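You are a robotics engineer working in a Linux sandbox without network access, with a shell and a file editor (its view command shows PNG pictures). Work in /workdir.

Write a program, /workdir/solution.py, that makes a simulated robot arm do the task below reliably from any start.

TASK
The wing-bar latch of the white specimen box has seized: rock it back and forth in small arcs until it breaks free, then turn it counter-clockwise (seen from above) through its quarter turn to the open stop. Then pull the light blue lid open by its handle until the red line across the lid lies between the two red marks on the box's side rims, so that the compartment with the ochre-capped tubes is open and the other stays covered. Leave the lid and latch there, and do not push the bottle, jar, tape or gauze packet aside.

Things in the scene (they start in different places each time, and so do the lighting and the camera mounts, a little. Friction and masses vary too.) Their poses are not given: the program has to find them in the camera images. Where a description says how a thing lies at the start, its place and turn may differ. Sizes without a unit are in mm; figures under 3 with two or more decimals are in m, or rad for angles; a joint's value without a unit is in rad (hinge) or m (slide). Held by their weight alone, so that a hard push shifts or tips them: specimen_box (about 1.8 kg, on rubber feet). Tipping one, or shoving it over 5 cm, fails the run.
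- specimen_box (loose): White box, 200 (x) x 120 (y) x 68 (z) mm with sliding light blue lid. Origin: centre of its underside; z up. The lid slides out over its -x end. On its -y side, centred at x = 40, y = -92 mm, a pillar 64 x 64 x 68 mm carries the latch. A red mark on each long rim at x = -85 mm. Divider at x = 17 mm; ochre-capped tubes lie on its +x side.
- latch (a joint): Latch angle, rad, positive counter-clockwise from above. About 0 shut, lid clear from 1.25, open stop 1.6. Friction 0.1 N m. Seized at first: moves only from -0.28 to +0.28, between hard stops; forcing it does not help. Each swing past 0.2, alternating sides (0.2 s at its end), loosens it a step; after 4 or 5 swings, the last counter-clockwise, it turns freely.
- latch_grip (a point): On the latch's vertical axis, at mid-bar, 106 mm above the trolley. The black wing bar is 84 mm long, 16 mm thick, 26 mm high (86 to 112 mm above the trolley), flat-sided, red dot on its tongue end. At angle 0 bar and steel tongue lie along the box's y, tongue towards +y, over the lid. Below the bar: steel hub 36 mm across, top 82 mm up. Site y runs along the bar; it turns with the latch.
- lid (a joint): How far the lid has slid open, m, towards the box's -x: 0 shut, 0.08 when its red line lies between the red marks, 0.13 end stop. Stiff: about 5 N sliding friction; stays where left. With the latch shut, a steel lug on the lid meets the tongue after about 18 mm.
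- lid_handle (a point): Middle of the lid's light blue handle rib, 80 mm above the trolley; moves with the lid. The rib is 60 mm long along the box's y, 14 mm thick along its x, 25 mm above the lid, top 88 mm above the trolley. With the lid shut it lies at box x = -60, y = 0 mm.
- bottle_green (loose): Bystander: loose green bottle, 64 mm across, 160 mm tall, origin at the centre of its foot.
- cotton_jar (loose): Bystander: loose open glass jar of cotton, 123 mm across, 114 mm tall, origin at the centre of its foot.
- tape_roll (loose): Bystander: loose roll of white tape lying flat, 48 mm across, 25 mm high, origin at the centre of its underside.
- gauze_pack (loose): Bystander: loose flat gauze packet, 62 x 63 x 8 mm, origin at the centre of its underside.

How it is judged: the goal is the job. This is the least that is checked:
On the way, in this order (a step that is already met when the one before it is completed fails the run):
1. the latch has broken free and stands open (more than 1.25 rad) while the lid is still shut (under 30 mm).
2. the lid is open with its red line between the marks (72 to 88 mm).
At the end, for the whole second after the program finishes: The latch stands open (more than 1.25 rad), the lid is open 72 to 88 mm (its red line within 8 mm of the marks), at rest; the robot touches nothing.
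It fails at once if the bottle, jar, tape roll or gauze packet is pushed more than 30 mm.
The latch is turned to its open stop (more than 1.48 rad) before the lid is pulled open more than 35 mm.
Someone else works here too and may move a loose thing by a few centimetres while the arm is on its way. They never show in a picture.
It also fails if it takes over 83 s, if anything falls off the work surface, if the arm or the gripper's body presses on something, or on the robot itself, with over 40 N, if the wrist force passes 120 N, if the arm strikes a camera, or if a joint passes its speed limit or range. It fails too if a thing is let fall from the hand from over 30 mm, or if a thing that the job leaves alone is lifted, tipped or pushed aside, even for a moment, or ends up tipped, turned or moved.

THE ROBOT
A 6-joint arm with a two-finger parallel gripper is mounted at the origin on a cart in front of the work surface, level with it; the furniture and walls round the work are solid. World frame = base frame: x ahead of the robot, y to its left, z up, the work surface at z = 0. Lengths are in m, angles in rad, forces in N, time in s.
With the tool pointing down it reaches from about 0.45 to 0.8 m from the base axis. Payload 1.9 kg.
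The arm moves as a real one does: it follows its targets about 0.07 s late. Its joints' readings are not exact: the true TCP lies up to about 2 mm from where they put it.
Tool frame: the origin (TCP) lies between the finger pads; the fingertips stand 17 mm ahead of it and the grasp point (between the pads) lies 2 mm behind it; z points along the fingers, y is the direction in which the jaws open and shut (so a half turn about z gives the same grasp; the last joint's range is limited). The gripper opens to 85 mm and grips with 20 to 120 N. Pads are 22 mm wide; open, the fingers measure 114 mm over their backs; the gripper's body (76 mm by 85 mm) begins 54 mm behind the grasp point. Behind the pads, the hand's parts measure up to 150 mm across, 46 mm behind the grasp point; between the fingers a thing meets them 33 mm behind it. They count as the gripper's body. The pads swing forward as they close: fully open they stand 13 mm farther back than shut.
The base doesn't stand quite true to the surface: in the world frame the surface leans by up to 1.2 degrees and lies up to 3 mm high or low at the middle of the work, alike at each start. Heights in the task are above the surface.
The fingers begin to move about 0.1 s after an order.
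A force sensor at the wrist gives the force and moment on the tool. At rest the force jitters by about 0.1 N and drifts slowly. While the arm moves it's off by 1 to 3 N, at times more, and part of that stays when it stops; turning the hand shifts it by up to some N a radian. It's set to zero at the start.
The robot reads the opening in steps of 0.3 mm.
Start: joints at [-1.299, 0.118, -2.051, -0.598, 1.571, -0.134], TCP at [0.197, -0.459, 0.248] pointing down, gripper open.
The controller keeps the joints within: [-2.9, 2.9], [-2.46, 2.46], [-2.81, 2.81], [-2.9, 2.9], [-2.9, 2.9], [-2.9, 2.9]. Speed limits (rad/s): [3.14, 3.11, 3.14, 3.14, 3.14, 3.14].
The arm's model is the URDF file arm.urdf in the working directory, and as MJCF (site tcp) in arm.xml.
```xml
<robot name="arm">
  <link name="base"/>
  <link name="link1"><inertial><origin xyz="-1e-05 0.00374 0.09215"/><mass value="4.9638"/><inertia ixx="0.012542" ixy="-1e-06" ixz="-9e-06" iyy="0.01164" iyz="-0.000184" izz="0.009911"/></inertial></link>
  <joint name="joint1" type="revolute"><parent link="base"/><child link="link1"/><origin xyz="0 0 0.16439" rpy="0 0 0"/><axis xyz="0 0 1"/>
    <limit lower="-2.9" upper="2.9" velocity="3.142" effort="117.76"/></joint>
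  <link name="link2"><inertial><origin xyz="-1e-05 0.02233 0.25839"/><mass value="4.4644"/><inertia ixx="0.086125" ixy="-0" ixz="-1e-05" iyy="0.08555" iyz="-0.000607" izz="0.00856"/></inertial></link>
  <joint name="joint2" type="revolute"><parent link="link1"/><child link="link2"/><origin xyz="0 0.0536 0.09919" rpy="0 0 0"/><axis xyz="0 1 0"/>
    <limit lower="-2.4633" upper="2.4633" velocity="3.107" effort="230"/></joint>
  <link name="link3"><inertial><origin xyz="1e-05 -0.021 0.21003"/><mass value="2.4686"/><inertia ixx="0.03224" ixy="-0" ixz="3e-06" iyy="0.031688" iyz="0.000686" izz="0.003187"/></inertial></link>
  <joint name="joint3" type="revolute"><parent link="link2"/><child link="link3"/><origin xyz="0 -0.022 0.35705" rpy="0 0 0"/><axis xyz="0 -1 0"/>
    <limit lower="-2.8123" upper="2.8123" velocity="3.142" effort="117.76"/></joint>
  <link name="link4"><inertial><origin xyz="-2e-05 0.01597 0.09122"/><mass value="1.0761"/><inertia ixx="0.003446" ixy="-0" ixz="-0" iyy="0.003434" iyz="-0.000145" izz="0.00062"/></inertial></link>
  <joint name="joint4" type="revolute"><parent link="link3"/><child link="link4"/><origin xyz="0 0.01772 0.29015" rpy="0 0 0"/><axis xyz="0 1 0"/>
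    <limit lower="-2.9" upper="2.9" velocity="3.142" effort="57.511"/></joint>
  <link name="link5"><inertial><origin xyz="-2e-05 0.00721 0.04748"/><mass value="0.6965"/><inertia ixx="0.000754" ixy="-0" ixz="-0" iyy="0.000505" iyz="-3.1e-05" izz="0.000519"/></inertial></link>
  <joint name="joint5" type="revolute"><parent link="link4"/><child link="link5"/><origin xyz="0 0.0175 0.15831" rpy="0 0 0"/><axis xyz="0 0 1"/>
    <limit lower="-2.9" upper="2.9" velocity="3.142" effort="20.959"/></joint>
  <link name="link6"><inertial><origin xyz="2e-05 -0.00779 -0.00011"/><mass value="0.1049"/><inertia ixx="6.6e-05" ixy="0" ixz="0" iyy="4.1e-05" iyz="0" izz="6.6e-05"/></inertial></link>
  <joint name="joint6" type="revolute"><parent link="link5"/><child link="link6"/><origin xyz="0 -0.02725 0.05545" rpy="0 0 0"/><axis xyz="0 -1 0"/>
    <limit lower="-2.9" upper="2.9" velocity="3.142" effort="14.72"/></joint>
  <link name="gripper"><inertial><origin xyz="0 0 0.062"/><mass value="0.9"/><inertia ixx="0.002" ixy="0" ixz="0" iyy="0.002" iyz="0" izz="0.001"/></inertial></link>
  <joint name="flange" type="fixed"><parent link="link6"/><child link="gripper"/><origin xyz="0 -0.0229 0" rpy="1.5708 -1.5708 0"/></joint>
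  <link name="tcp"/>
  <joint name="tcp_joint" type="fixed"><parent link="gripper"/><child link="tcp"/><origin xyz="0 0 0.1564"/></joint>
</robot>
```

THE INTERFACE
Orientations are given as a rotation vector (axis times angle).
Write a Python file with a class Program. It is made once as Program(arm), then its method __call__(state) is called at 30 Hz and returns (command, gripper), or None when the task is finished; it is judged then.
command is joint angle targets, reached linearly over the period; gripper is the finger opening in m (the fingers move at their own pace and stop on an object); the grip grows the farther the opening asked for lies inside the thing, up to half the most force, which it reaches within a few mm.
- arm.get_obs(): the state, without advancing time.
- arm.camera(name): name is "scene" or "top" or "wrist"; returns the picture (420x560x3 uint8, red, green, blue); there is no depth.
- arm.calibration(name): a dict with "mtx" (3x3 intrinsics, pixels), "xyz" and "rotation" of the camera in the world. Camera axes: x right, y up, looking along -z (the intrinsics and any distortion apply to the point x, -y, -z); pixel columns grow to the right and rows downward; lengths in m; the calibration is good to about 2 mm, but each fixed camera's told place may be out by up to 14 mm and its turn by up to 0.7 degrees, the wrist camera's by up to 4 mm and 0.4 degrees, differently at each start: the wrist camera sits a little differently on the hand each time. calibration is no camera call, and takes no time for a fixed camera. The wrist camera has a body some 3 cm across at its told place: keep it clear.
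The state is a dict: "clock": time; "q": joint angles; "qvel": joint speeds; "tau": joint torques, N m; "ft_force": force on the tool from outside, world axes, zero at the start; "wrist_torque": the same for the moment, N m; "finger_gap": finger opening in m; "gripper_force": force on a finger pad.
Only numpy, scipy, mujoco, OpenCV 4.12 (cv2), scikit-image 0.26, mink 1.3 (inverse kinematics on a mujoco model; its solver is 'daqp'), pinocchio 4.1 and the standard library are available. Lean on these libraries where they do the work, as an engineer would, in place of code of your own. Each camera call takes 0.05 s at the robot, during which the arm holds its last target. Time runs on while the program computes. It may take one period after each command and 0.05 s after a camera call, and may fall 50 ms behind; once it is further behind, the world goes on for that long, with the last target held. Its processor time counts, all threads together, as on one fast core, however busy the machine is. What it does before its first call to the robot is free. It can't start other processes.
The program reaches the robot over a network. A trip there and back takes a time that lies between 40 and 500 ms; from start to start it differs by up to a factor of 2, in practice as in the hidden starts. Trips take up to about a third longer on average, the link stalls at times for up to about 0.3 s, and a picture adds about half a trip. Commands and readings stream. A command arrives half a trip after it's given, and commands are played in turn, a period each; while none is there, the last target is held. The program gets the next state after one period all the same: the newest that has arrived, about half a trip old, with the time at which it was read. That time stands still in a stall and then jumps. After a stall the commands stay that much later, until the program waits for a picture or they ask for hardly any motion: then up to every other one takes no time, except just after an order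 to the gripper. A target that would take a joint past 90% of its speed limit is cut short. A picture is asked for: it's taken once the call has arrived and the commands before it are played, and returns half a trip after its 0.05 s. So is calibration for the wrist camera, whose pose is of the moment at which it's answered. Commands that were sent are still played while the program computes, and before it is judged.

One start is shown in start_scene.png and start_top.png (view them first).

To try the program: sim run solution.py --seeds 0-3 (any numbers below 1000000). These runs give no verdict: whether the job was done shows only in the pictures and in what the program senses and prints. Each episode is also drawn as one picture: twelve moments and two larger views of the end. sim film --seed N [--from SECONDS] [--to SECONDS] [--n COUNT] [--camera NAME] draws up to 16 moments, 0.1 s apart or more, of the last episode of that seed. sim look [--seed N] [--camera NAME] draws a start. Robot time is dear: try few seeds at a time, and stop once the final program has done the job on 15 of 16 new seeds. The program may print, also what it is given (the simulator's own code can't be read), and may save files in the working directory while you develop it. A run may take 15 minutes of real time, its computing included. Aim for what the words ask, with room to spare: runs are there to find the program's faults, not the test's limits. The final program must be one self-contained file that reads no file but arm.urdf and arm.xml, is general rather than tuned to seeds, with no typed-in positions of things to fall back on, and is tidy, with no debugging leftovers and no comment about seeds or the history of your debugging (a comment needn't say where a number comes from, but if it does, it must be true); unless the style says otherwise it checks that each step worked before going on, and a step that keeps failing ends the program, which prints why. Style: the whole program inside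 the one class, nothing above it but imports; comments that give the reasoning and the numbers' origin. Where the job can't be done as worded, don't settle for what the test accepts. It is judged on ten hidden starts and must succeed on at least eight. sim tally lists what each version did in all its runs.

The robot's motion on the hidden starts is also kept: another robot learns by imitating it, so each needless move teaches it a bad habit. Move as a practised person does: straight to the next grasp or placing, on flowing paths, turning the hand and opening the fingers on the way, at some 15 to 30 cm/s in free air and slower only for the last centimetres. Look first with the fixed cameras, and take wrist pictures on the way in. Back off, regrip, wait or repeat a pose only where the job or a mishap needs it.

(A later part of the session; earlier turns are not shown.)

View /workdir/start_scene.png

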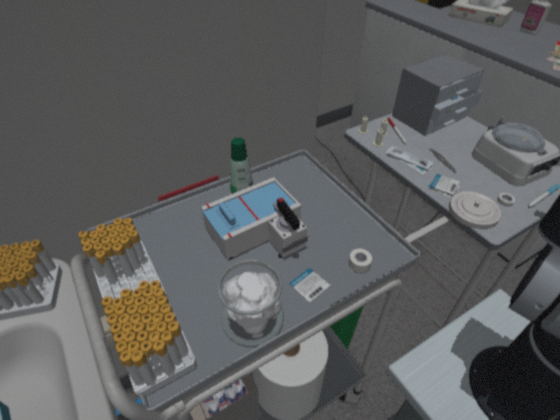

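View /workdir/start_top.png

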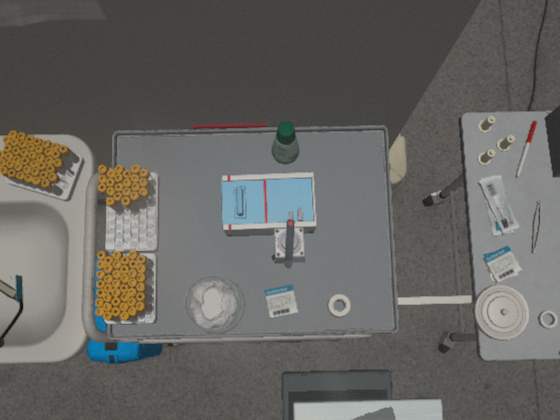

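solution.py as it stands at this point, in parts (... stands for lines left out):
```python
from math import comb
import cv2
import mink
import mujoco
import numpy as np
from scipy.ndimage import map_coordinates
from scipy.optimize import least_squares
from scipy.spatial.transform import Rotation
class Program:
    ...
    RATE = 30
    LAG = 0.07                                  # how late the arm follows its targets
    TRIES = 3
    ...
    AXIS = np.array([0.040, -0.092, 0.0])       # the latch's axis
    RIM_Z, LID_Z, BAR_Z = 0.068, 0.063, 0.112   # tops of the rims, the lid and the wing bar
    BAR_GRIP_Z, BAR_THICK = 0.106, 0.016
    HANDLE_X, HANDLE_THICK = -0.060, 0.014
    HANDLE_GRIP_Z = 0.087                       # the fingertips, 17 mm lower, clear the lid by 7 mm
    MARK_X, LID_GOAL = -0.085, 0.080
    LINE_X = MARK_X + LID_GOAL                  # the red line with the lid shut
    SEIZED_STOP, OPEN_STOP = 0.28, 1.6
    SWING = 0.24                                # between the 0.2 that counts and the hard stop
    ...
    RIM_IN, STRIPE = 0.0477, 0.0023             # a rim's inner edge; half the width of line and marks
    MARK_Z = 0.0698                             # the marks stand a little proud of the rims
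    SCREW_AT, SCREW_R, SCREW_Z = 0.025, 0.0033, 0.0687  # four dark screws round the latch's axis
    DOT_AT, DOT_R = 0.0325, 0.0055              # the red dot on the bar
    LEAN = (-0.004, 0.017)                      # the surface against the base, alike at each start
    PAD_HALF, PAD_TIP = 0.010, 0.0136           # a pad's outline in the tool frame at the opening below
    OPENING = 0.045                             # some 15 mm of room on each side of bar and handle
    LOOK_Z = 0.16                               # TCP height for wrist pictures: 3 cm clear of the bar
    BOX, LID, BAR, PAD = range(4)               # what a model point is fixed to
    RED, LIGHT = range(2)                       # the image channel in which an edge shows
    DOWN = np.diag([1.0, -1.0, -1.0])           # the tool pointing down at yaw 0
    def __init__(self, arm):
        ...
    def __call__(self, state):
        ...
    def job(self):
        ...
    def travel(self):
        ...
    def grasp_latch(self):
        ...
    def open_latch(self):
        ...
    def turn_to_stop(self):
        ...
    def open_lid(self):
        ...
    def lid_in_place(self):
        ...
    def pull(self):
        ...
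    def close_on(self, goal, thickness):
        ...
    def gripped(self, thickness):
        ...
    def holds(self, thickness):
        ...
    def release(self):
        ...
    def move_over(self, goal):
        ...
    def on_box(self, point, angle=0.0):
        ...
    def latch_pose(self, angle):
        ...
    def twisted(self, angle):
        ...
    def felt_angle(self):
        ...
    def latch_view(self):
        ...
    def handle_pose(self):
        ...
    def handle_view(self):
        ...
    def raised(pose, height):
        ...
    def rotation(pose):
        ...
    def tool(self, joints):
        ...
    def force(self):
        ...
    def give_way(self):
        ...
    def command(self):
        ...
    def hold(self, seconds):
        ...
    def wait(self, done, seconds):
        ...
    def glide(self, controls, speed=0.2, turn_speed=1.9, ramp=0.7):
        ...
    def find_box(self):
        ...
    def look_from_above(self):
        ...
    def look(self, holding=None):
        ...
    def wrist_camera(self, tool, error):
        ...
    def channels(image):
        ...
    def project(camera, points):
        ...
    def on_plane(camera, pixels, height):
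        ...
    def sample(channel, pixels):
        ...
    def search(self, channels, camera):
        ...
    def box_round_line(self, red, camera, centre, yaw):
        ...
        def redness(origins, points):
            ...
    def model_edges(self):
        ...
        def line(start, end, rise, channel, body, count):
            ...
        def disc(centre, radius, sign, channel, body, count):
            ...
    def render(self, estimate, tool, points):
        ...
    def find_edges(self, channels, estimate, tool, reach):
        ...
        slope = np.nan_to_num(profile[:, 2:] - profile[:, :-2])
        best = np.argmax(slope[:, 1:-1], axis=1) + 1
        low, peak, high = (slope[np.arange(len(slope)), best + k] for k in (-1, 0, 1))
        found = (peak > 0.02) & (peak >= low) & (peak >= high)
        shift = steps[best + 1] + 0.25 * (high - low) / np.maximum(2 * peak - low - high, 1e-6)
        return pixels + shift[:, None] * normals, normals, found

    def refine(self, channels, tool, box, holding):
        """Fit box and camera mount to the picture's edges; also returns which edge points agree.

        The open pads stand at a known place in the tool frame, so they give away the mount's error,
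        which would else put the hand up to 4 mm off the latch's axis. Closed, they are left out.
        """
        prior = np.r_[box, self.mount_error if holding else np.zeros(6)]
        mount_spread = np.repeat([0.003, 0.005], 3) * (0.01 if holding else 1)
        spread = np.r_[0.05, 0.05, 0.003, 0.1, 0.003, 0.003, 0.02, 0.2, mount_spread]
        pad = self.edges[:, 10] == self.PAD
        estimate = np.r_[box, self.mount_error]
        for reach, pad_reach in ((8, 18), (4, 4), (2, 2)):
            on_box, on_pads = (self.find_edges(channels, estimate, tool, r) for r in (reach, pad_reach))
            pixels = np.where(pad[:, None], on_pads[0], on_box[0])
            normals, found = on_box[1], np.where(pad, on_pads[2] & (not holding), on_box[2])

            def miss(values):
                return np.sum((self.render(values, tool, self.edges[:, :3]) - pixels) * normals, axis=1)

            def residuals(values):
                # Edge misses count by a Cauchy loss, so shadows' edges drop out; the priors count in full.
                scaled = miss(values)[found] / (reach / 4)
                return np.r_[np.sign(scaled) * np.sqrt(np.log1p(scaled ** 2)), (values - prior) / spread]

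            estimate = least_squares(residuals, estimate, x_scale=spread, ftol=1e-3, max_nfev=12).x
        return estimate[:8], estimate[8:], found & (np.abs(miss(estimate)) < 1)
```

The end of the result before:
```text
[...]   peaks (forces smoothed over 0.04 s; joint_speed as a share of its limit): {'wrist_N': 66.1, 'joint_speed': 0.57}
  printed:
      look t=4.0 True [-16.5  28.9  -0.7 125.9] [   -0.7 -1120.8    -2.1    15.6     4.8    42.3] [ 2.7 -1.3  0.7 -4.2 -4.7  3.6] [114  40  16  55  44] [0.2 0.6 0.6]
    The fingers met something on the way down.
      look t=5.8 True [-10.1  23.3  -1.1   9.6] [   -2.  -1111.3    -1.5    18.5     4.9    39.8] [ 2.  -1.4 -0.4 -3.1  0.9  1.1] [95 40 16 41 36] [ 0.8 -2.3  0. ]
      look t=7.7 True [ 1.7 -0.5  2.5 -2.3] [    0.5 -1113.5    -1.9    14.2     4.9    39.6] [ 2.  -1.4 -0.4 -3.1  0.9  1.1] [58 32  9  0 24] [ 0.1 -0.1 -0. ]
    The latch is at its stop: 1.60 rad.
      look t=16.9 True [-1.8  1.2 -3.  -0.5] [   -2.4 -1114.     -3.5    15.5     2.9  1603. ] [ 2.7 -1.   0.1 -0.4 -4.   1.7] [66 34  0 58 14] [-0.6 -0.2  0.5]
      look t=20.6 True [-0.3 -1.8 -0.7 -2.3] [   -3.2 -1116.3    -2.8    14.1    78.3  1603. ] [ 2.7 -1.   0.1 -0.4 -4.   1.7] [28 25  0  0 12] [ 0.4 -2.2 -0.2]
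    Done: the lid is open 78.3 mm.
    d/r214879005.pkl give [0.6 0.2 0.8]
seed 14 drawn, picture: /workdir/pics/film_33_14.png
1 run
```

```bash
cd /workdir; sed -n 1,400p solution.py; awk 'length>120' solution.py
```

```text
from math import comb

import cv2
import mink
import mujoco
import numpy as np
from scipy.ndimage import map_coordinates
from scipy.optimize import least_squares
from scipy.spatial.transform import Rotation


class Program:
    """Frees and opens the specimen box's latch, then slides its lid to the red marks.

    The top camera finds the box to a centimetre or two. A wrist picture just above each grasp
    fixes it to about a millimetre, and catches a box that was moved meanwhile. The steps are
    generators that yield one command per period.

    A pose is [x, y, z, yaw, lean about x, lean about y] in the world. A box estimate is its pose
    followed by the lid's opening and the latch's angle. Units are m, rad, N and s.
    """

    RATE = 30
    LAG = 0.07                                  # how late the arm follows its targets
    TRIES = 3

    # The box in its own frame, from the task's description.
    AXIS = np.array([0.040, -0.092, 0.0])       # the latch's axis
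    RIM_Z, LID_Z, BAR_Z = 0.068, 0.063, 0.112   # tops of the rims, the lid and the wing bar
    BAR_GRIP_Z, BAR_THICK = 0.106, 0.016
    HANDLE_X, HANDLE_THICK = -0.060, 0.014
    HANDLE_GRIP_Z = 0.087                       # the fingertips, 17 mm lower, clear the lid by 7 mm
    MARK_X, LID_GOAL = -0.085, 0.080
    LINE_X = MARK_X + LID_GOAL                  # the red line with the lid shut
    SEIZED_STOP, OPEN_STOP = 0.28, 1.6
    SWING = 0.24                                # between the 0.2 that counts and the hard stop

    # Details measured by fitting this model to wrist pictures from several sides.
    RIM_IN, STRIPE = 0.0477, 0.0023             # a rim's inner edge; half the width of line and marks
    MARK_Z = 0.0698                             # the marks stand a little proud of the rims
    SCREW_AT, SCREW_R, SCREW_Z = 0.025, 0.0033, 0.0687  # four dark screws round the latch's axis
    DOT_AT, DOT_R = 0.0325, 0.0055              # the red dot on the bar
    LEAN = (-0.004, 0.017)                      # the surface against the base, alike at each start
    PAD_HALF, PAD_TIP = 0.010, 0.0136           # a pad's outline in the tool frame at the opening below

    OPENING = 0.045                             # some 15 mm of room on each side of bar and handle
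    LOOK_Z = 0.16                               # TCP height for wrist pictures: 3 cm clear of the bar

    BOX, LID, BAR, PAD = range(4)               # what a model point is fixed to
    RED, LIGHT = range(2)                       # the image channel in which an edge shows
    DOWN = np.diag([1.0, -1.0, -1.0])           # the tool pointing down at yaw 0

    def __init__(self, arm):
        self.arm = arm
        self.model = mujoco.MjModel.from_xml_path("arm.xml")
        self.commanded = mink.Configuration(self.model)
        self.kinematics = mink.Configuration(self.model)
        self.task = mink.FrameTask("tcp", "site", position_cost=1.0, orientation_cost=0.3)
        self.limits = [mink.ConfigurationLimit(self.model)]
        self.edges = self.model_edges()
        self.mount_error = np.zeros(6)          # the wrist camera's shift and turn, in the tool frame
        self.gap = self.OPENING
        self.soft = np.zeros((3, 3))            # projects onto the directions in which the hand gives way
        self.give = np.zeros(3)                 # how far it has given way
        self.force_at_rest = np.zeros(3)
        self.state = self.hand = self.box = self.mount = None
        self.steps = self.job()

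    def __call__(self, state):
        if self.state is not None and state["clock"] > self.state["clock"]:
            self.give_way()
        self.state = state
        return next(self.steps, None)

    # ------------------------------------------------------------------ the job

    def job(self):
        self.commanded.update(self.state["q"])
        position, rotation = self.tool(self.state["q"])
        self.hand = np.r_[position, np.arctan2(rotation[1, 0], rotation[0, 0]), 0, 0]
        told = self.arm.calibration("wrist")
        self.mount = (told["mtx"], rotation.T @ (told["xyz"] - position),
                      rotation.T @ Rotation.from_rotvec(told["rotation"]).as_matrix())
        try:
            self.find_box()
            yield from self.travel()
            yield from self.grasp_latch()
            yield from self.open_latch()
            yield from self.open_lid()
            print(f"Done: the lid is open {self.box[6] * 1000:.1f} mm.")
        except RuntimeError as reason:
            print(f"Stopped: {reason}.")
        if self.hand[2] < self.LOOK_Z - 0.01:
            yield from self.release()
            yield from self.glide([self.raised(self.hand, self.LOOK_Z)], 0.2)

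    def travel(self):
        """Swing round the base in one arc, staying above the 160 mm bottle until over the latch."""
        goal = self.latch_view()
        bend = self.raised((self.hand + goal) / 2, self.hand[2])
        radius = (np.hypot(*self.hand[:2]) + np.hypot(*goal[:2])) / 2
        bend[:2] *= radius ** 2 / np.sum(bend[:2] ** 2)     # where the arc's end tangents meet
        yield from self.glide([bend, bend, self.raised(goal, self.hand[2] + 0.02), goal], 0.3)

    def grasp_latch(self):
        for attempt in range(self.TRIES):
            if attempt:
                yield from self.move_over(self.latch_view())
            yield from self.look_from_above()
            if not (yield from self.close_on(self.latch_pose(self.box[7]), self.BAR_THICK)):
                continue
            # Turning the bar about a wrong axis would drag the box, so look while the fingers close.
            seen = yield from self.look(holding="latch")
            if not seen or np.linalg.norm(self.latch_pose(0)[:2] - self.hand[:2]) > 0.005:
                print("The hand is not on the latch's axis.")
            elif (yield from self.gripped(self.BAR_THICK)):
                return
        raise RuntimeError("the wing bar could not be grasped")

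    def open_latch(self):
        self.soft = np.eye(3)
        # Five swings suffice whether it needs four or five, and the last leads into the quarter turn.
        sides = [1, -1, 1, -1, 1]
        for _ in range(self.TRIES):
            for side in sides:
                yield from self.glide([self.twisted(side * self.SWING)], turn_speed=1.4)
                # Well over the 0.2 s asked for, as the link may drop every other still command.
                yield from self.hold(0.33)
            if (yield from self.turn_to_stop()):
                self.box[7] = self.felt_angle()
                print(f"The latch is at its stop: {self.box[7]:.2f} rad.")
                return
            print(f"The latch still sticks, at {self.felt_angle():.2f} rad.")
            yield from self.look(holding="latch")   # the push may have turned the box a little
            sides = [-1, 1]
        raise RuntimeError("the latch stays seized")

    def turn_to_stop(self):
        """Ease past the seized latch's stop, then speed up to the open stop. False if it sticks."""
        angle, speed, acceleration = self.SWING, 0.0, 3.0
        end = self.OPEN_STOP + 0.012            # a little over, so that the bar does reach the stop
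        for _ in range(6 * self.RATE):
            felt = self.felt_angle()
            # The free latch takes 0.1 N m; against a stop the torque passes 0.4 N m within 0.02 rad.
            resists = self.state["wrist_torque"][2] < -0.35
            if felt > self.OPEN_STOP - (0.05 if resists else 0):
                return self.holds(self.BAR_THICK)
            if resists:
                return False
            # Readings come late: stay slow, and near, until they show the bar past the seized stop.
            goal, pace = (end, 1.4) if felt > self.SEIZED_STOP + 0.025 else (self.SEIZED_STOP + 0.09, 0.25)
            speed = min(pace, speed + acceleration / self.RATE, np.sqrt(acceleration * max(goal - angle, 0)))
            angle = min(angle + speed / self.RATE, end)
            self.hand = self.twisted(angle)
            yield self.command()
        return False

    def open_lid(self):
        for _ in range(self.TRIES):
            yield from self.move_over(self.handle_view())
            yield from self.look_from_above()
            if self.lid_in_place():
                return
            if not ((yield from self.close_on(self.handle_pose(), self.HANDLE_THICK))
                    and (yield from self.gripped(self.HANDLE_THICK))):
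                continue
            for _ in range(self.TRIES):
                yield from self.pull()
                if not (yield from self.look(holding="lid")):
                    break
                if self.lid_in_place():
                    return
        raise RuntimeError("the lid could not be brought to the marks")

    def lid_in_place(self):
        """The line, some 5 mm wide like the marks, overlaps them well."""
        return abs(self.box[6] - self.LID_GOAL) < 0.003

    def pull(self):
        """Slide the held lid along the box by what is missing to the marks."""
        outwards = -self.rotation(self.box)[:, 0]
        self.soft = np.eye(3) - np.outer(outwards, outwards)
        goal = self.hand.copy()
        missing = self.LID_GOAL - self.box[6]
        goal[:3] += (missing + 0.001 * np.sign(missing)) * outwards     # the arm yields 1 mm to the friction
        for command in self.glide([goal], 0.1):
            if abs(self.force() @ outwards) > 25:     # sliding takes about 5 N
                raise RuntimeError("the lid is jammed")
            yield command

    def close_on(self, goal, thickness):
        """Line up, come down astride a rib and start closing. False if the fingers meet something."""
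        self.force_at_rest = self.state["ft_force"]
        above, halfway = self.raised(goal, self.hand[2]), self.raised(goal, (self.hand[2] + goal[2]) / 2)
        # Slow for the last 2 cm: a fingertip that lands on the rib is felt a good 0.2 s late.
        for command in self.glide([above, halfway, goal], (0.17, 0.028), ramp=0.3):
            if self.gap == self.OPENING and np.linalg.norm(self.force()) > 10:
                print("The fingers met something on the way down.")
                self.hand[2] = self.tool(self.state["q"])[0][2]     # take the load off at once
                return False
            if self.hand[2] - goal[2] < 0.003:  # the pads need 0.3 s to arrive; the hand is at rest by then
                self.gap = thickness - 0.006
            yield command
        return True

    def gripped(self, thickness):
        yield from self.wait(lambda: self.state["gripper_force"] > 30, 1.5)
        if not self.holds(thickness):
            print(f"The grasp missed: the fingers stand {self.state['finger_gap'] * 1000:.0f} mm apart.")
        return self.holds(thickness)

    def holds(self, thickness):
        """Under a full grip the opening reads about 1 mm less than the rib is thick."""
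        return self.state["gripper_force"] > 30 and abs(self.state["finger_gap"] - (thickness - 0.001)) < 0.003

    def release(self):
        self.gap = self.OPENING
        self.hand[:3] += self.give
        self.give, self.soft = np.zeros(3), np.zeros((3, 3))
        yield from self.wait(lambda: self.state["gripper_force"] < 5, 1.5)

    def move_over(self, goal):
        """Let go, lift straight off the rib, and flow on into the crossing and the turn of the hand."""
        yield from self.release()
        lift = self.raised(self.hand, self.LOOK_Z)
        yield from self.glide([lift, lift, self.raised(goal, self.LOOK_Z), goal], 0.25)

    # ------------------------------------------------------------------ hand poses on the box

    def on_box(self, point, angle=0.0):
        """The hand at a point of the box, jaws across a rib along its y, camera over its +y side."""
        yaw = (self.box[3] + np.pi / 2 + np.pi) % (2 * np.pi) - np.pi
        return np.r_[self.box[:3] + self.rotation(self.box) @ point, yaw + angle, self.box[4:6]]

    def latch_pose(self, angle):
        return self.on_box(self.AXIS + [0, 0, self.BAR_GRIP_Z], angle)

    def twisted(self, angle):
        """The hand where it is, turned to this latch angle."""
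        return np.r_[self.hand[:3], self.latch_pose(angle)[3], self.hand[4:]]

    def felt_angle(self):
        """The held latch's angle, from the joints' readings."""
        finger_x = self.rotation(self.box).T @ self.tool(self.state["q"])[1][:, 0]
        return np.arctan2(-finger_x[0], finger_x[1])

    def latch_view(self):
        """Above the latch, 1 cm towards the lid so that both rims tend to be in the picture."""
        return self.on_box(self.AXIS + [0, 0.01, self.LOOK_Z], self.box[7])

    def handle_pose(self):
        return self.on_box([self.HANDLE_X - self.box[6], 0, self.HANDLE_GRIP_Z])

    def handle_view(self):
        """Above the handle and 15 mm short of it, so that the hand arrives moving the way it will pull.

        A joint that has to reverse for the pull ends some 5 mm short, by its friction.
        """
        return self.on_box([self.HANDLE_X - self.box[6] + 0.015, 0, self.LOOK_Z - 0.01])

    @staticmethod
    def raised(pose, height):
        return np.r_[pose[:2], height, pose[3:]]

    @staticmethod
    def rotation(pose):
        return (Rotation.from_rotvec([pose[4], pose[5], 0]) * Rotation.from_rotvec([0, 0, pose[3]])).as_matrix()

    # ------------------------------------------------------------------ motion

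    def tool(self, joints):
        self.kinematics.update(joints)
        tcp = self.kinematics.get_transform_frame_to_world("tcp", "site")
        return tcp.translation(), tcp.rotation().as_matrix()

    def force(self):
        return self.state["ft_force"] - self.force_at_rest

    def give_way(self):
        """Yield like a spring of 20 N/mm, so that a grasp a millimetre off does not bind the box.

        The arm's own servo would keep building up force against any such mismatch. The spring is
        stiffer than the arm (3 to 10 N/mm) and smoothed over 0.2 s, so the link's delay can't make it ring.
        """
        self.give += (self.soft @ self.force() / 20e3 - self.give) / (0.2 * self.RATE)

    def command(self):
        rotation = mink.SO3.from_matrix(self.rotation(self.hand) @ self.DOWN)
        self.task.set_target(mink.SE3.from_rotation_and_translation(rotation, self.hand[:3] + self.give))
        for _ in range(2):
            step = mink.solve_ik(self.commanded, [self.task], 1.0, "daqp", damping=1e-6, limits=self.limits)
            self.commanded.integrate_inplace(step, 1.0)
        return self.commanded.q.copy(), self.gap

    def hold(self, seconds):
        yield from self.wait(lambda: False, seconds)

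    def wait(self, done, seconds):
        for _ in range(round(seconds * self.RATE)):
            if done():
                return
            yield self.command()

    def glide(self, controls, speed=0.2, turn_speed=1.9, ramp=0.7):
        """Follow the Bezier curve from the hand's pose over these control poses.

        The speeds are upper limits; `speed` may be a pair, for the curve's start and end.
        """
        controls = np.array([self.hand, *controls])
        u, n = np.linspace(0, 1, 200)[:, None], len(controls) - 1
        curve = sum(comb(n, k) * u ** k * (1 - u) ** (n - k) * controls[k] for k in range(n + 1))
        step = np.diff(curve, axis=0)
        speed = np.geomspace(*np.broadcast_to(speed, 2), len(step))
        durations = np.hypot(np.linalg.norm(step[:, :3], axis=1) / speed, step[:, 3] / turn_speed)
        cruise = np.r_[0, np.cumsum(durations)]
        # Sine-shaped ramps at both ends; each costs half its length in time.
        ramp = np.clip(cruise[-1], 0.15, ramp)
        total = max(cruise[-1], ramp) + ramp
        count = int(np.ceil(total * self.RATE))
        t = (np.arange(count) + 0.5) * total / count
        pace = np.sin(np.pi / 2 * np.minimum(1, np.minimum(t, total - t) / ramp)) ** 2
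        for done in np.cumsum(pace) / pace.sum() * cruise[-1]:
            self.hand = np.array([np.interp(done, cruise, column) for column in curve.T])
            yield self.command()

    # ------------------------------------------------------------------ looking

    def find_box(self):
        told = self.arm.calibration("top")
        camera = (told["mtx"], told["xyz"], Rotation.from_rotvec(told["rotation"]).as_matrix())
        for _ in range(self.TRIES):
            self.box = self.search(self.channels(self.arm.camera("top")), camera)
            if self.box is not None:
                return
        raise RuntimeError("the top camera does not show the box")

    def look_from_above(self):
        """Fix the box's pose from where the hand is; if the view is poor, rise for a wider one."""
        for attempt in range(self.TRIES):
            if attempt:
                yield from self.glide([self.raised(self.hand, self.hand[2] + 0.05)], 0.2)
            if (yield from self.look()):
                return
        raise RuntimeError("the wrist camera does not show the box")

    def look(self, holding=None):
        """Update the box estimate from a wrist picture. False if the model does not fit it."""
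        yield from self.hold(self.LAG)
        channels = self.channels(self.arm.camera("wrist"))
        self.state = self.arm.get_obs()
        # A reading that still shows motion is older than the picture.
        yield from self.wait(lambda: np.abs(self.state["qvel"]).max() < 0.04, 1.0)
        tool = self.tool(self.state["q"])
        # From a grasp the camera sees too little for a search, but the hand tells where the held part is.
        if holding == "latch":
            self.box[7] = self.felt_angle()
        elif holding == "lid":
            self.box[6] = self.HANDLE_X - (tool[0] - self.box[:3]) @ self.rotation(self.box)[:, 0]
        found = None if holding else self.search(channels, self.wrist_camera(tool, self.mount_error))
        box, mount_error, agree = self.refine(channels, tool, self.box if found is None else found, holding)
        body, faces_x = self.edges[:, 10], np.abs(self.edges[:, 3]) > 0.5
        on_box = agree[body == self.BOX].sum()
        along_box = agree[(body == self.BOX) & faces_x].sum()   # marks and screws: rims alone leave x open
        if on_box < 15 or along_box < 6 or agree[body == self.LID].sum() < 12:
            return False
        if agree[body == self.BAR].sum() < 10:  # a finger hides the dot
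            box[7] = self.box[7]
        self.box, self.mount_error = box, mount_error
        return True

    def wrist_camera(self, tool, error):
        (position, rotation), (matrix, shift, turn) = tool, self.mount
        return (matrix, position + rotation @ (shift + error[:3]),
                rotation @ Rotation.from_rotvec(error[3:]).as_matrix() @ turn)

    @staticmethod
    def channels(image):
        """Redness (red above 0, white near 0, the lid below; hardly changed by shadows) and brightness."""
        r, g, b = cv2.split(cv2.GaussianBlur(image.astype(np.float32), (0, 0), 0.7))
        return (2 * r - g - b) / (r + g + b + 30), (r + g + b) / 765

    @staticmethod
    def project(camera, points):
        matrix, position, rotation = camera
        local = (points - position) @ rotation
        return matrix[:2, 2] + matrix[0, 0] * local[..., :2] * [1, -1] / -local[..., 2:]

    @staticmethod
    def on_plane(camera, pixels, height):
        matrix, position, rotation = camera
        rays = np.c_[(pixels - matrix[:2, 2]) / matrix[0, 0] * [1, -1], -np.ones(len(pixels))] @ rotation.T
        return position + rays * (height - position[2]) / rays[:, 2:]

    @staticmethod
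    def sample(channel, pixels):
        return map_coordinates(channel, [pixels[..., 1], pixels[..., 0]], order=1, cval=np.nan)

    def search(self, channels, camera):
        """A rough box estimate, or None: try every red streak that could be the lid's line."""
        red = channels[self.RED]
```

```bash
cd /workdir; python3 - <<'E'
s=open('solution.py').read()
def rep(a,b):
    global s
    assert s.count(a)==1,a
    s=s.replace(a,b)
rep('''        stiffer than the arm (3 to 10 N/mm) and smoothed over 0.2 s, so the link's delay can't make it ring.
''','''        stiffer than the arm (some 3 N/mm sideways) and smoothed over 0.2 s, lest the link's delay make it ring.
''')
rep('''        yaw = (self.box[3] + np.pi / 2 + np.pi) % (2 * np.pi) - np.pi
''','''        rotation = self.rotation(self.box)
        yaw = np.arctan2(rotation[1, 1], rotation[0, 1])
''')
rep("self.box[:3] + self.rotation(self.box) @ point, yaw","self.box[:3] + rotation @ point, yaw")
rep('''        finger_x = self.rotation(self.box).T @ self.tool(self.state["q"])[1][:, 0]
        return np.arctan2(-finger_x[0], finger_x[1])''','''        bar = self.rotation(self.box).T @ self.tool(self.state["q"])[1][:, 0]
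        return np.arctan2(-bar[0], bar[1])''')
rep('''False if the model does not fit it."""
''','''False if the model does not fit it.

        `holding` names the part between the fingers, if any: "latch" or "lid".
        """
''')
rep("def refine(self, channels, tool, box, holding):","def refine(self, channels, tool, box, holding):")
rep("        mount_spread = np.repeat(","        # How far each value may plausibly lie from its prior; the mount's follow the told tolerances.\n        mount_spread = np.repeat(")
open('solution.py','w').write(s)
E
sim run solution.py --seeds 1000-1007
cat > ends.py <<'E'
import sys,glob,cv2,numpy as np,os
I=[]
for s in sys.argv[1:]:
    f=max(glob.glob('pics/film_*_%s.png'%s),key=os.path.getmtime);im=cv2.imread(f);e=im[675:].copy()
    I.append(np.hstack([cv2.resize(im[:225,:300],(400,300)),cv2.resize(e,(800,300),interpolation=cv2.INTER_AREA)]));cv2.putText(I[-1],s,(5,40),0,.8,(255,255,255),2)
cv2.imwrite('z.png',np.vstack([np.hstack(I[i:i+2]) for i in range(0,len(I),2)]))
E
python3 ends.py $(seq 1000 1007)
```

View /workdir/z.png

```text
seed 1000: ran (22.05 s, 0.07 s of it while the program computed)
  peaks (forces smoothed over 0.04 s; joint_speed as a share of its limit): {'wrist_N': 26.06, 'joint_speed': 0.55}
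  printed:
    The latch is at its stop: 1.60 rad.
    Done: the lid is open 79.9 mm.
seed 1001: ran (22.45 s, 0.07 s of it while the program computed)
  peaks (forces smoothed over 0.04 s; joint_speed as a share of its limit): {'wrist_N': 20.27, 'joint_speed': 0.56}
  printed:
    The latch is at its stop: 1.60 rad.
    Done: the lid is open 78.5 mm.
seed 1002: ran (21.8 s, 0.06 s of it while the program computed)
  peaks (forces smoothed over 0.04 s; joint_speed as a share of its limit): {'wrist_N': 24.57, 'joint_speed': 0.57}
  printed:
    The latch is at its stop: 1.60 rad.
    Done: the lid is open 79.1 mm.
seed 1003: ran (21.97 s, 0.05 s of it while the program computed)
  peaks (forces smoothed over 0.04 s; joint_speed as a share of its limit): {'wrist_N': 22.57, 'joint_speed': 0.55}
  printed:
    The latch is at its stop: 1.60 rad.
    Done: the lid is open 79.7 mm.
seed 1004: ran (21.64 s)
  peaks (forces smoothed over 0.04 s; joint_speed as a share of its limit): {'wrist_N': 22.73, 'joint_speed': 0.56}
  printed:
    The latch is at its stop: 1.60 rad.
    Done: the lid is open 79.0 mm.
seed 1005: ran (21.57 s)
  peaks (forces smoothed over 0.04 s; joint_speed as a share of its limit): {'wrist_N': 24.96, 'joint_speed': 0.55}
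  printed:
    The latch is at its stop: 1.60 rad.
    Done: the lid is open 80.0 mm.
seed 1006: ran (22.72 s)
  peaks (forces smoothed over 0.04 s; joint_speed as a share of its limit): {'wrist_N': 21.97, 'joint_speed': 0.54}
  printed:
    The latch is at its stop: 1.61 rad.
    Done: the lid is open 80.9 mm.
seed 1007: ran (21.62 s)
  peaks (forces smoothed over 0.04 s; joint_speed as a share of its limit): {'wrist_N': 16.95, 'joint_speed': 0.52}
  printed:
    The latch is at its stop: 1.60 rad.
    Done: the lid is open 80.4 mm.
seed 1000 drawn, picture: /workdir/pics/film_41_1000.png
seed 1001 drawn, picture: /workdir/pics/film_41_1001.png
seed 1002 drawn, picture: /workdir/pics/film_41_1002.png
seed 1003 drawn, picture: /workdir/pics/film_41_1003.png
seed 1004 drawn, picture: /workdir/pics/film_41_1004.png
seed 1005 drawn, picture: /workdir/pics/film_41_1005.png
seed 1006 drawn, picture: /workdir/pics/film_41_1006.png
seed 1007 drawn, picture: /workdir/pics/film_41_1007.png
8 run
```

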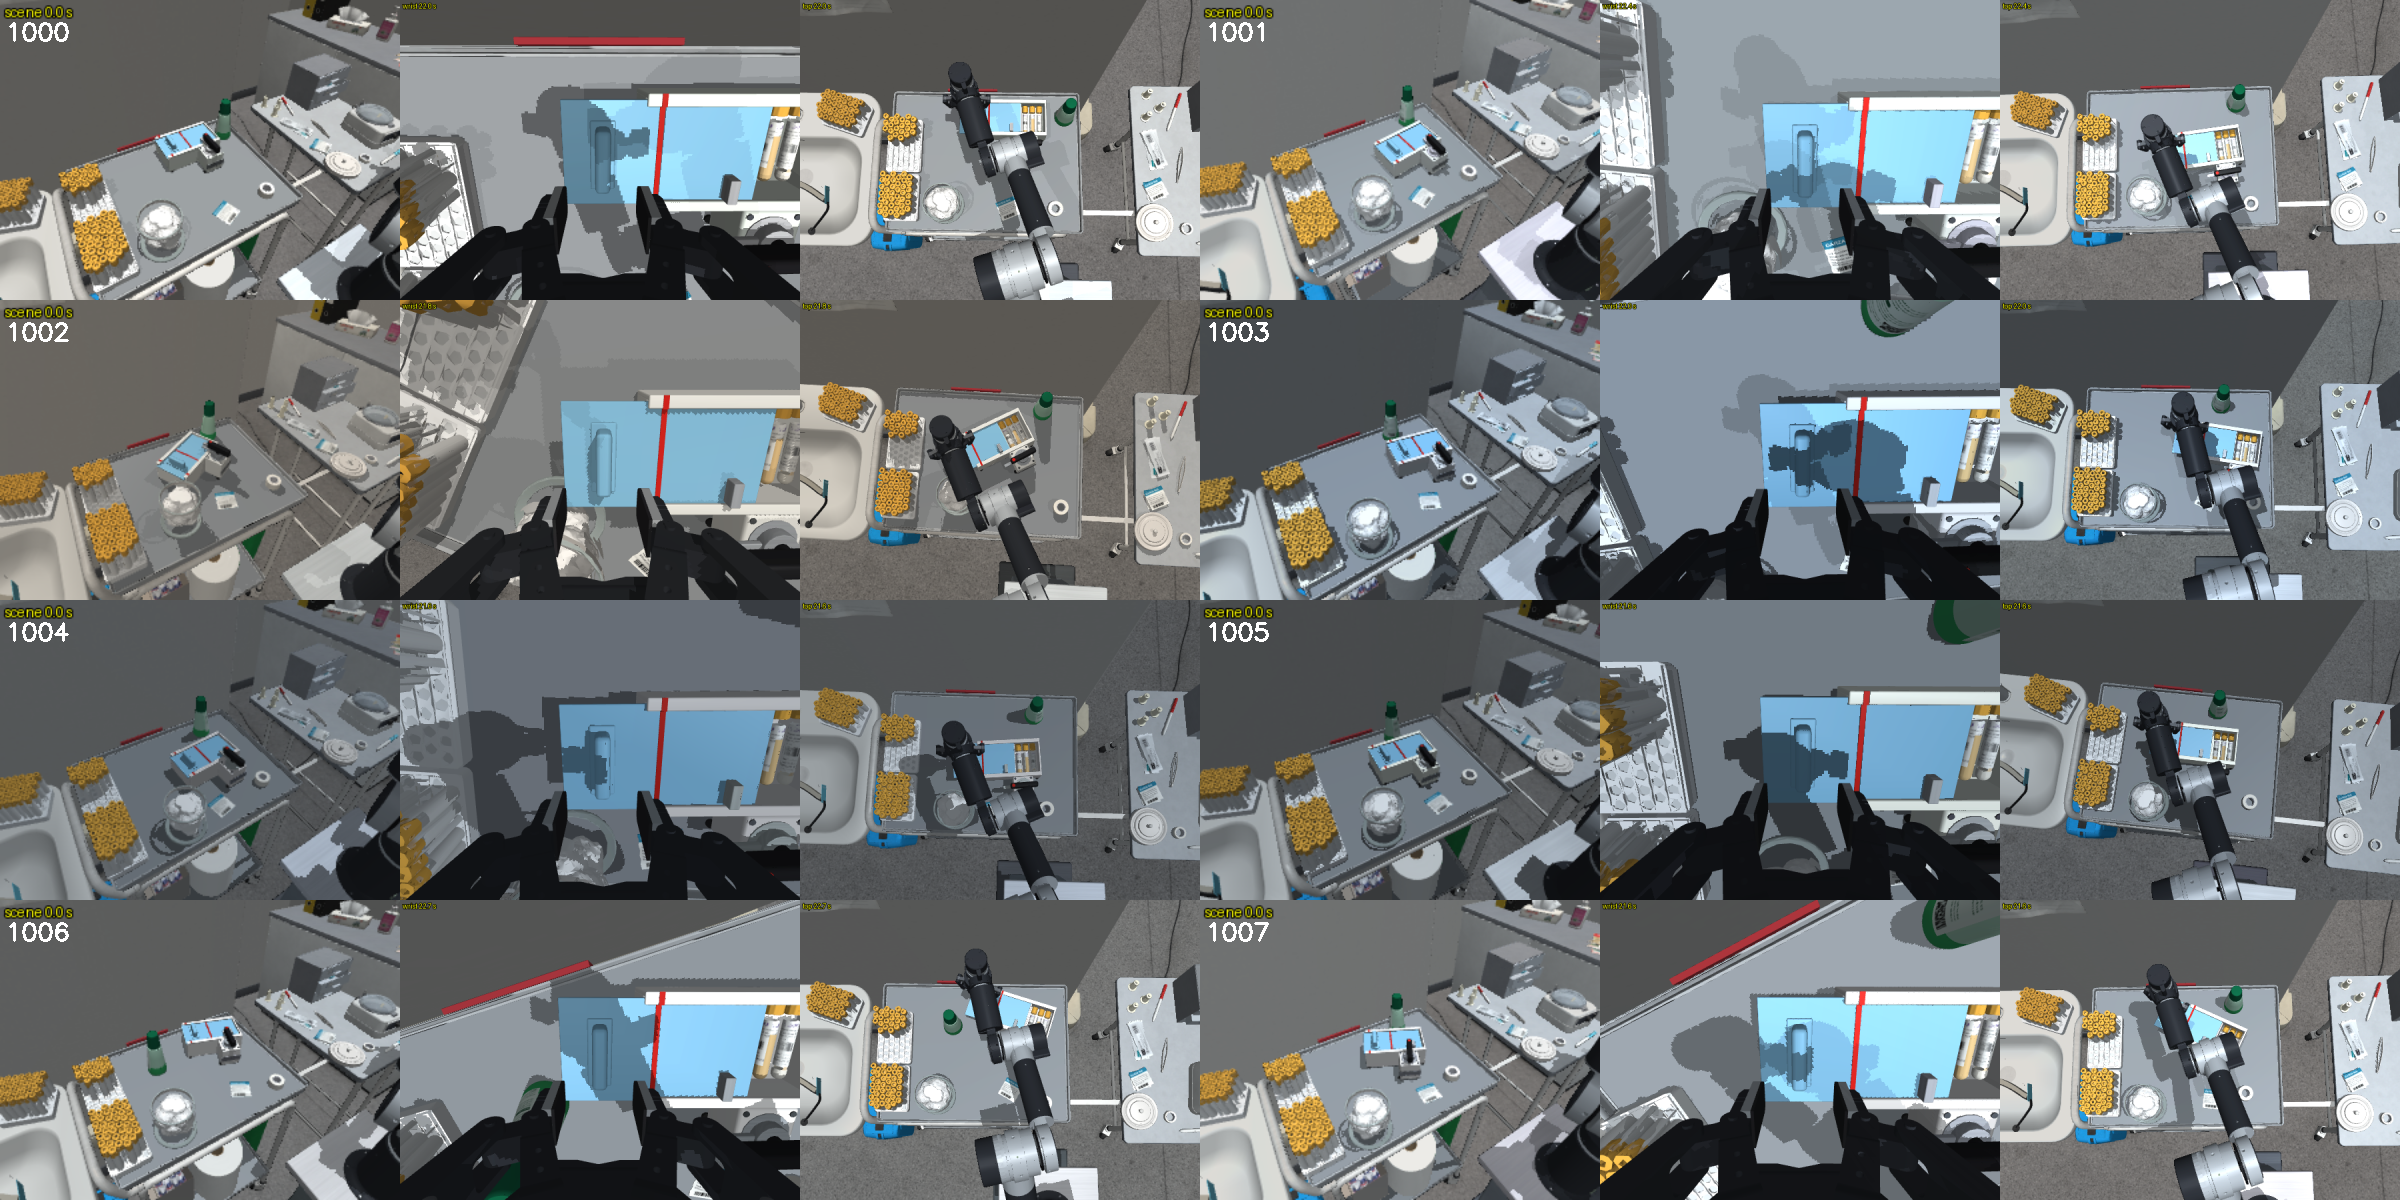

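```bash
cd /workdir; sim run solution.py --seeds 1008-1015 | grep -v drawn; python3 ends.py $(seq 1008 1015); python3 - <<'E'
import glob,cv2,numpy as np,os
I=[]
for s in range(1000,1016):
    im=cv2.imread(glob.glob('pics/film_*_%d.png'%s)[0]);a=im[:225,:300];b=im[450:675,900:1200]
    I.append(cv2.resize(np.hstack([a[80:215,70:235],b[80:215,70:235]]),None,fx=1.6,fy=1.6,interpolation=cv2.INTER_CUBIC))
cv2.imwrite('z2.png',np.vstack([np.hstack(I[i:i+4]) for i in range(0,16,4)]))
E
sim tally
```

View /workdir/z.png

View /workdir/z2.png

```text
seed 1008: ran (22.58 s, 0.12 s of it while the program computed)
  peaks (forces smoothed over 0.04 s; joint_speed as a share of its limit): {'wrist_N': 20.28, 'joint_speed': 0.51}
  printed:
    The latch is at its stop: 1.60 rad.
    Done: the lid is open 80.2 mm.
seed 1009: ran (21.15 s)
  peaks (forces smoothed over 0.04 s; joint_speed as a share of its limit): {'wrist_N': 20.26, 'joint_speed': 0.55}
  printed:
    The latch is at its stop: 1.60 rad.
    Done: the lid is open 79.4 mm.
seed 1010: ran (22.49 s, 0.1 s of it while the program computed)
  peaks (forces smoothed over 0.04 s; joint_speed as a share of its limit): {'wrist_N': 21.38, 'joint_speed': 0.55}
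  printed:
    The latch is at its stop: 1.60 rad.
    Done: the lid is open 80.4 mm.
seed 1011: ran (21.89 s, 0.05 s of it while the program computed)
  peaks (forces smoothed over 0.04 s; joint_speed as a share of its limit): {'wrist_N': 25.5, 'joint_speed': 0.56}
  printed:
    The latch is at its stop: 1.60 rad.
    Done: the lid is open 79.7 mm.
seed 1012: ran (21.33 s, 0.06 s of it while the program computed)
  peaks (forces smoothed over 0.04 s; joint_speed as a share of its limit): {'wrist_N': 20.15, 'joint_speed': 0.56}
  printed:
    The latch is at its stop: 1.60 rad.
    Done: the lid is open 80.6 mm.
seed 1013: ran (21.22 s, 0.05 s of it while the program computed)
  peaks (forces smoothed over 0.04 s; joint_speed as a share of its limit): {'wrist_N': 21.78, 'joint_speed': 0.54}
  printed:
    The latch is at its stop: 1.61 rad.
    Done: the lid is open 80.0 mm.
seed 1014: ran (21.91 s)
  peaks (forces smoothed over 0.04 s; joint_speed as a share of its limit): {'wrist_N': 22.36, 'joint_speed': 0.55}
  printed:
    The latch is at its stop: 1.60 rad.
    Done: the lid is open 79.5 mm.
seed 1015: ran (22.04 s)
  peaks (forces smoothed over 0.04 s; joint_speed as a share of its limit): {'wrist_N': 27.4, 'joint_speed': 0.53}
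  printed:
    The latch is at its stop: 1.60 rad.
    Done: the lid is open 80.9 mm.
8 run
version 1, probe.py: 12 runs, on seeds 0-11; peak wrist force 0 N, highest fall 0 mm, largest shift of a thing to be left alone 0 mm
version 2, probe2.py: 4 runs, on seeds 2-5; peak wrist force 2 N, highest fall 0 mm, largest shift of a thing to be left alone 0 mm
version 3, dev.py: 2 runs, on seeds 2-3; peak wrist force 17 N, highest fall 0 mm, largest shift of a thing to be left alone 0 mm
version 4, dev.py: 4 runs, on seeds 6-9; peak wrist force 50 N, highest fall 0 mm, largest shift of a thing to be left alone 0 mm
version 5, dev.py: 4 runs, on seeds 7-10; peak wrist force 23 N, highest fall 0 mm, largest shift of a thing to be left alone 0 mm
version 6, dev.py: 4 runs, on seeds 7,9,11-12; peak wrist force 31 N, highest fall 0 mm, largest shift of a thing to be left alone 0 mm
version 7, f1.py: 1 runs, on seeds 13; peak wrist force 15 N, highest fall 0 mm, largest shift of a thing to be left alone 0 mm
version 8, f2.py: 1 runs, on seeds 14; peak wrist force 122 N, highest fall 0 mm, largest shift of a thing to be left alone 0 mm
version 9, f2.py: 1 runs, on seeds 14; peak wrist force 66 N, highest fall 0 mm, largest shift of a thing to be left alone 0 mm
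version 10, solution.py as it stands: 16 runs, on seeds 1000-1015; peak wrist force 27 N, highest fall 0 mm, largest shift of a thing to be left alone 4 mm
```

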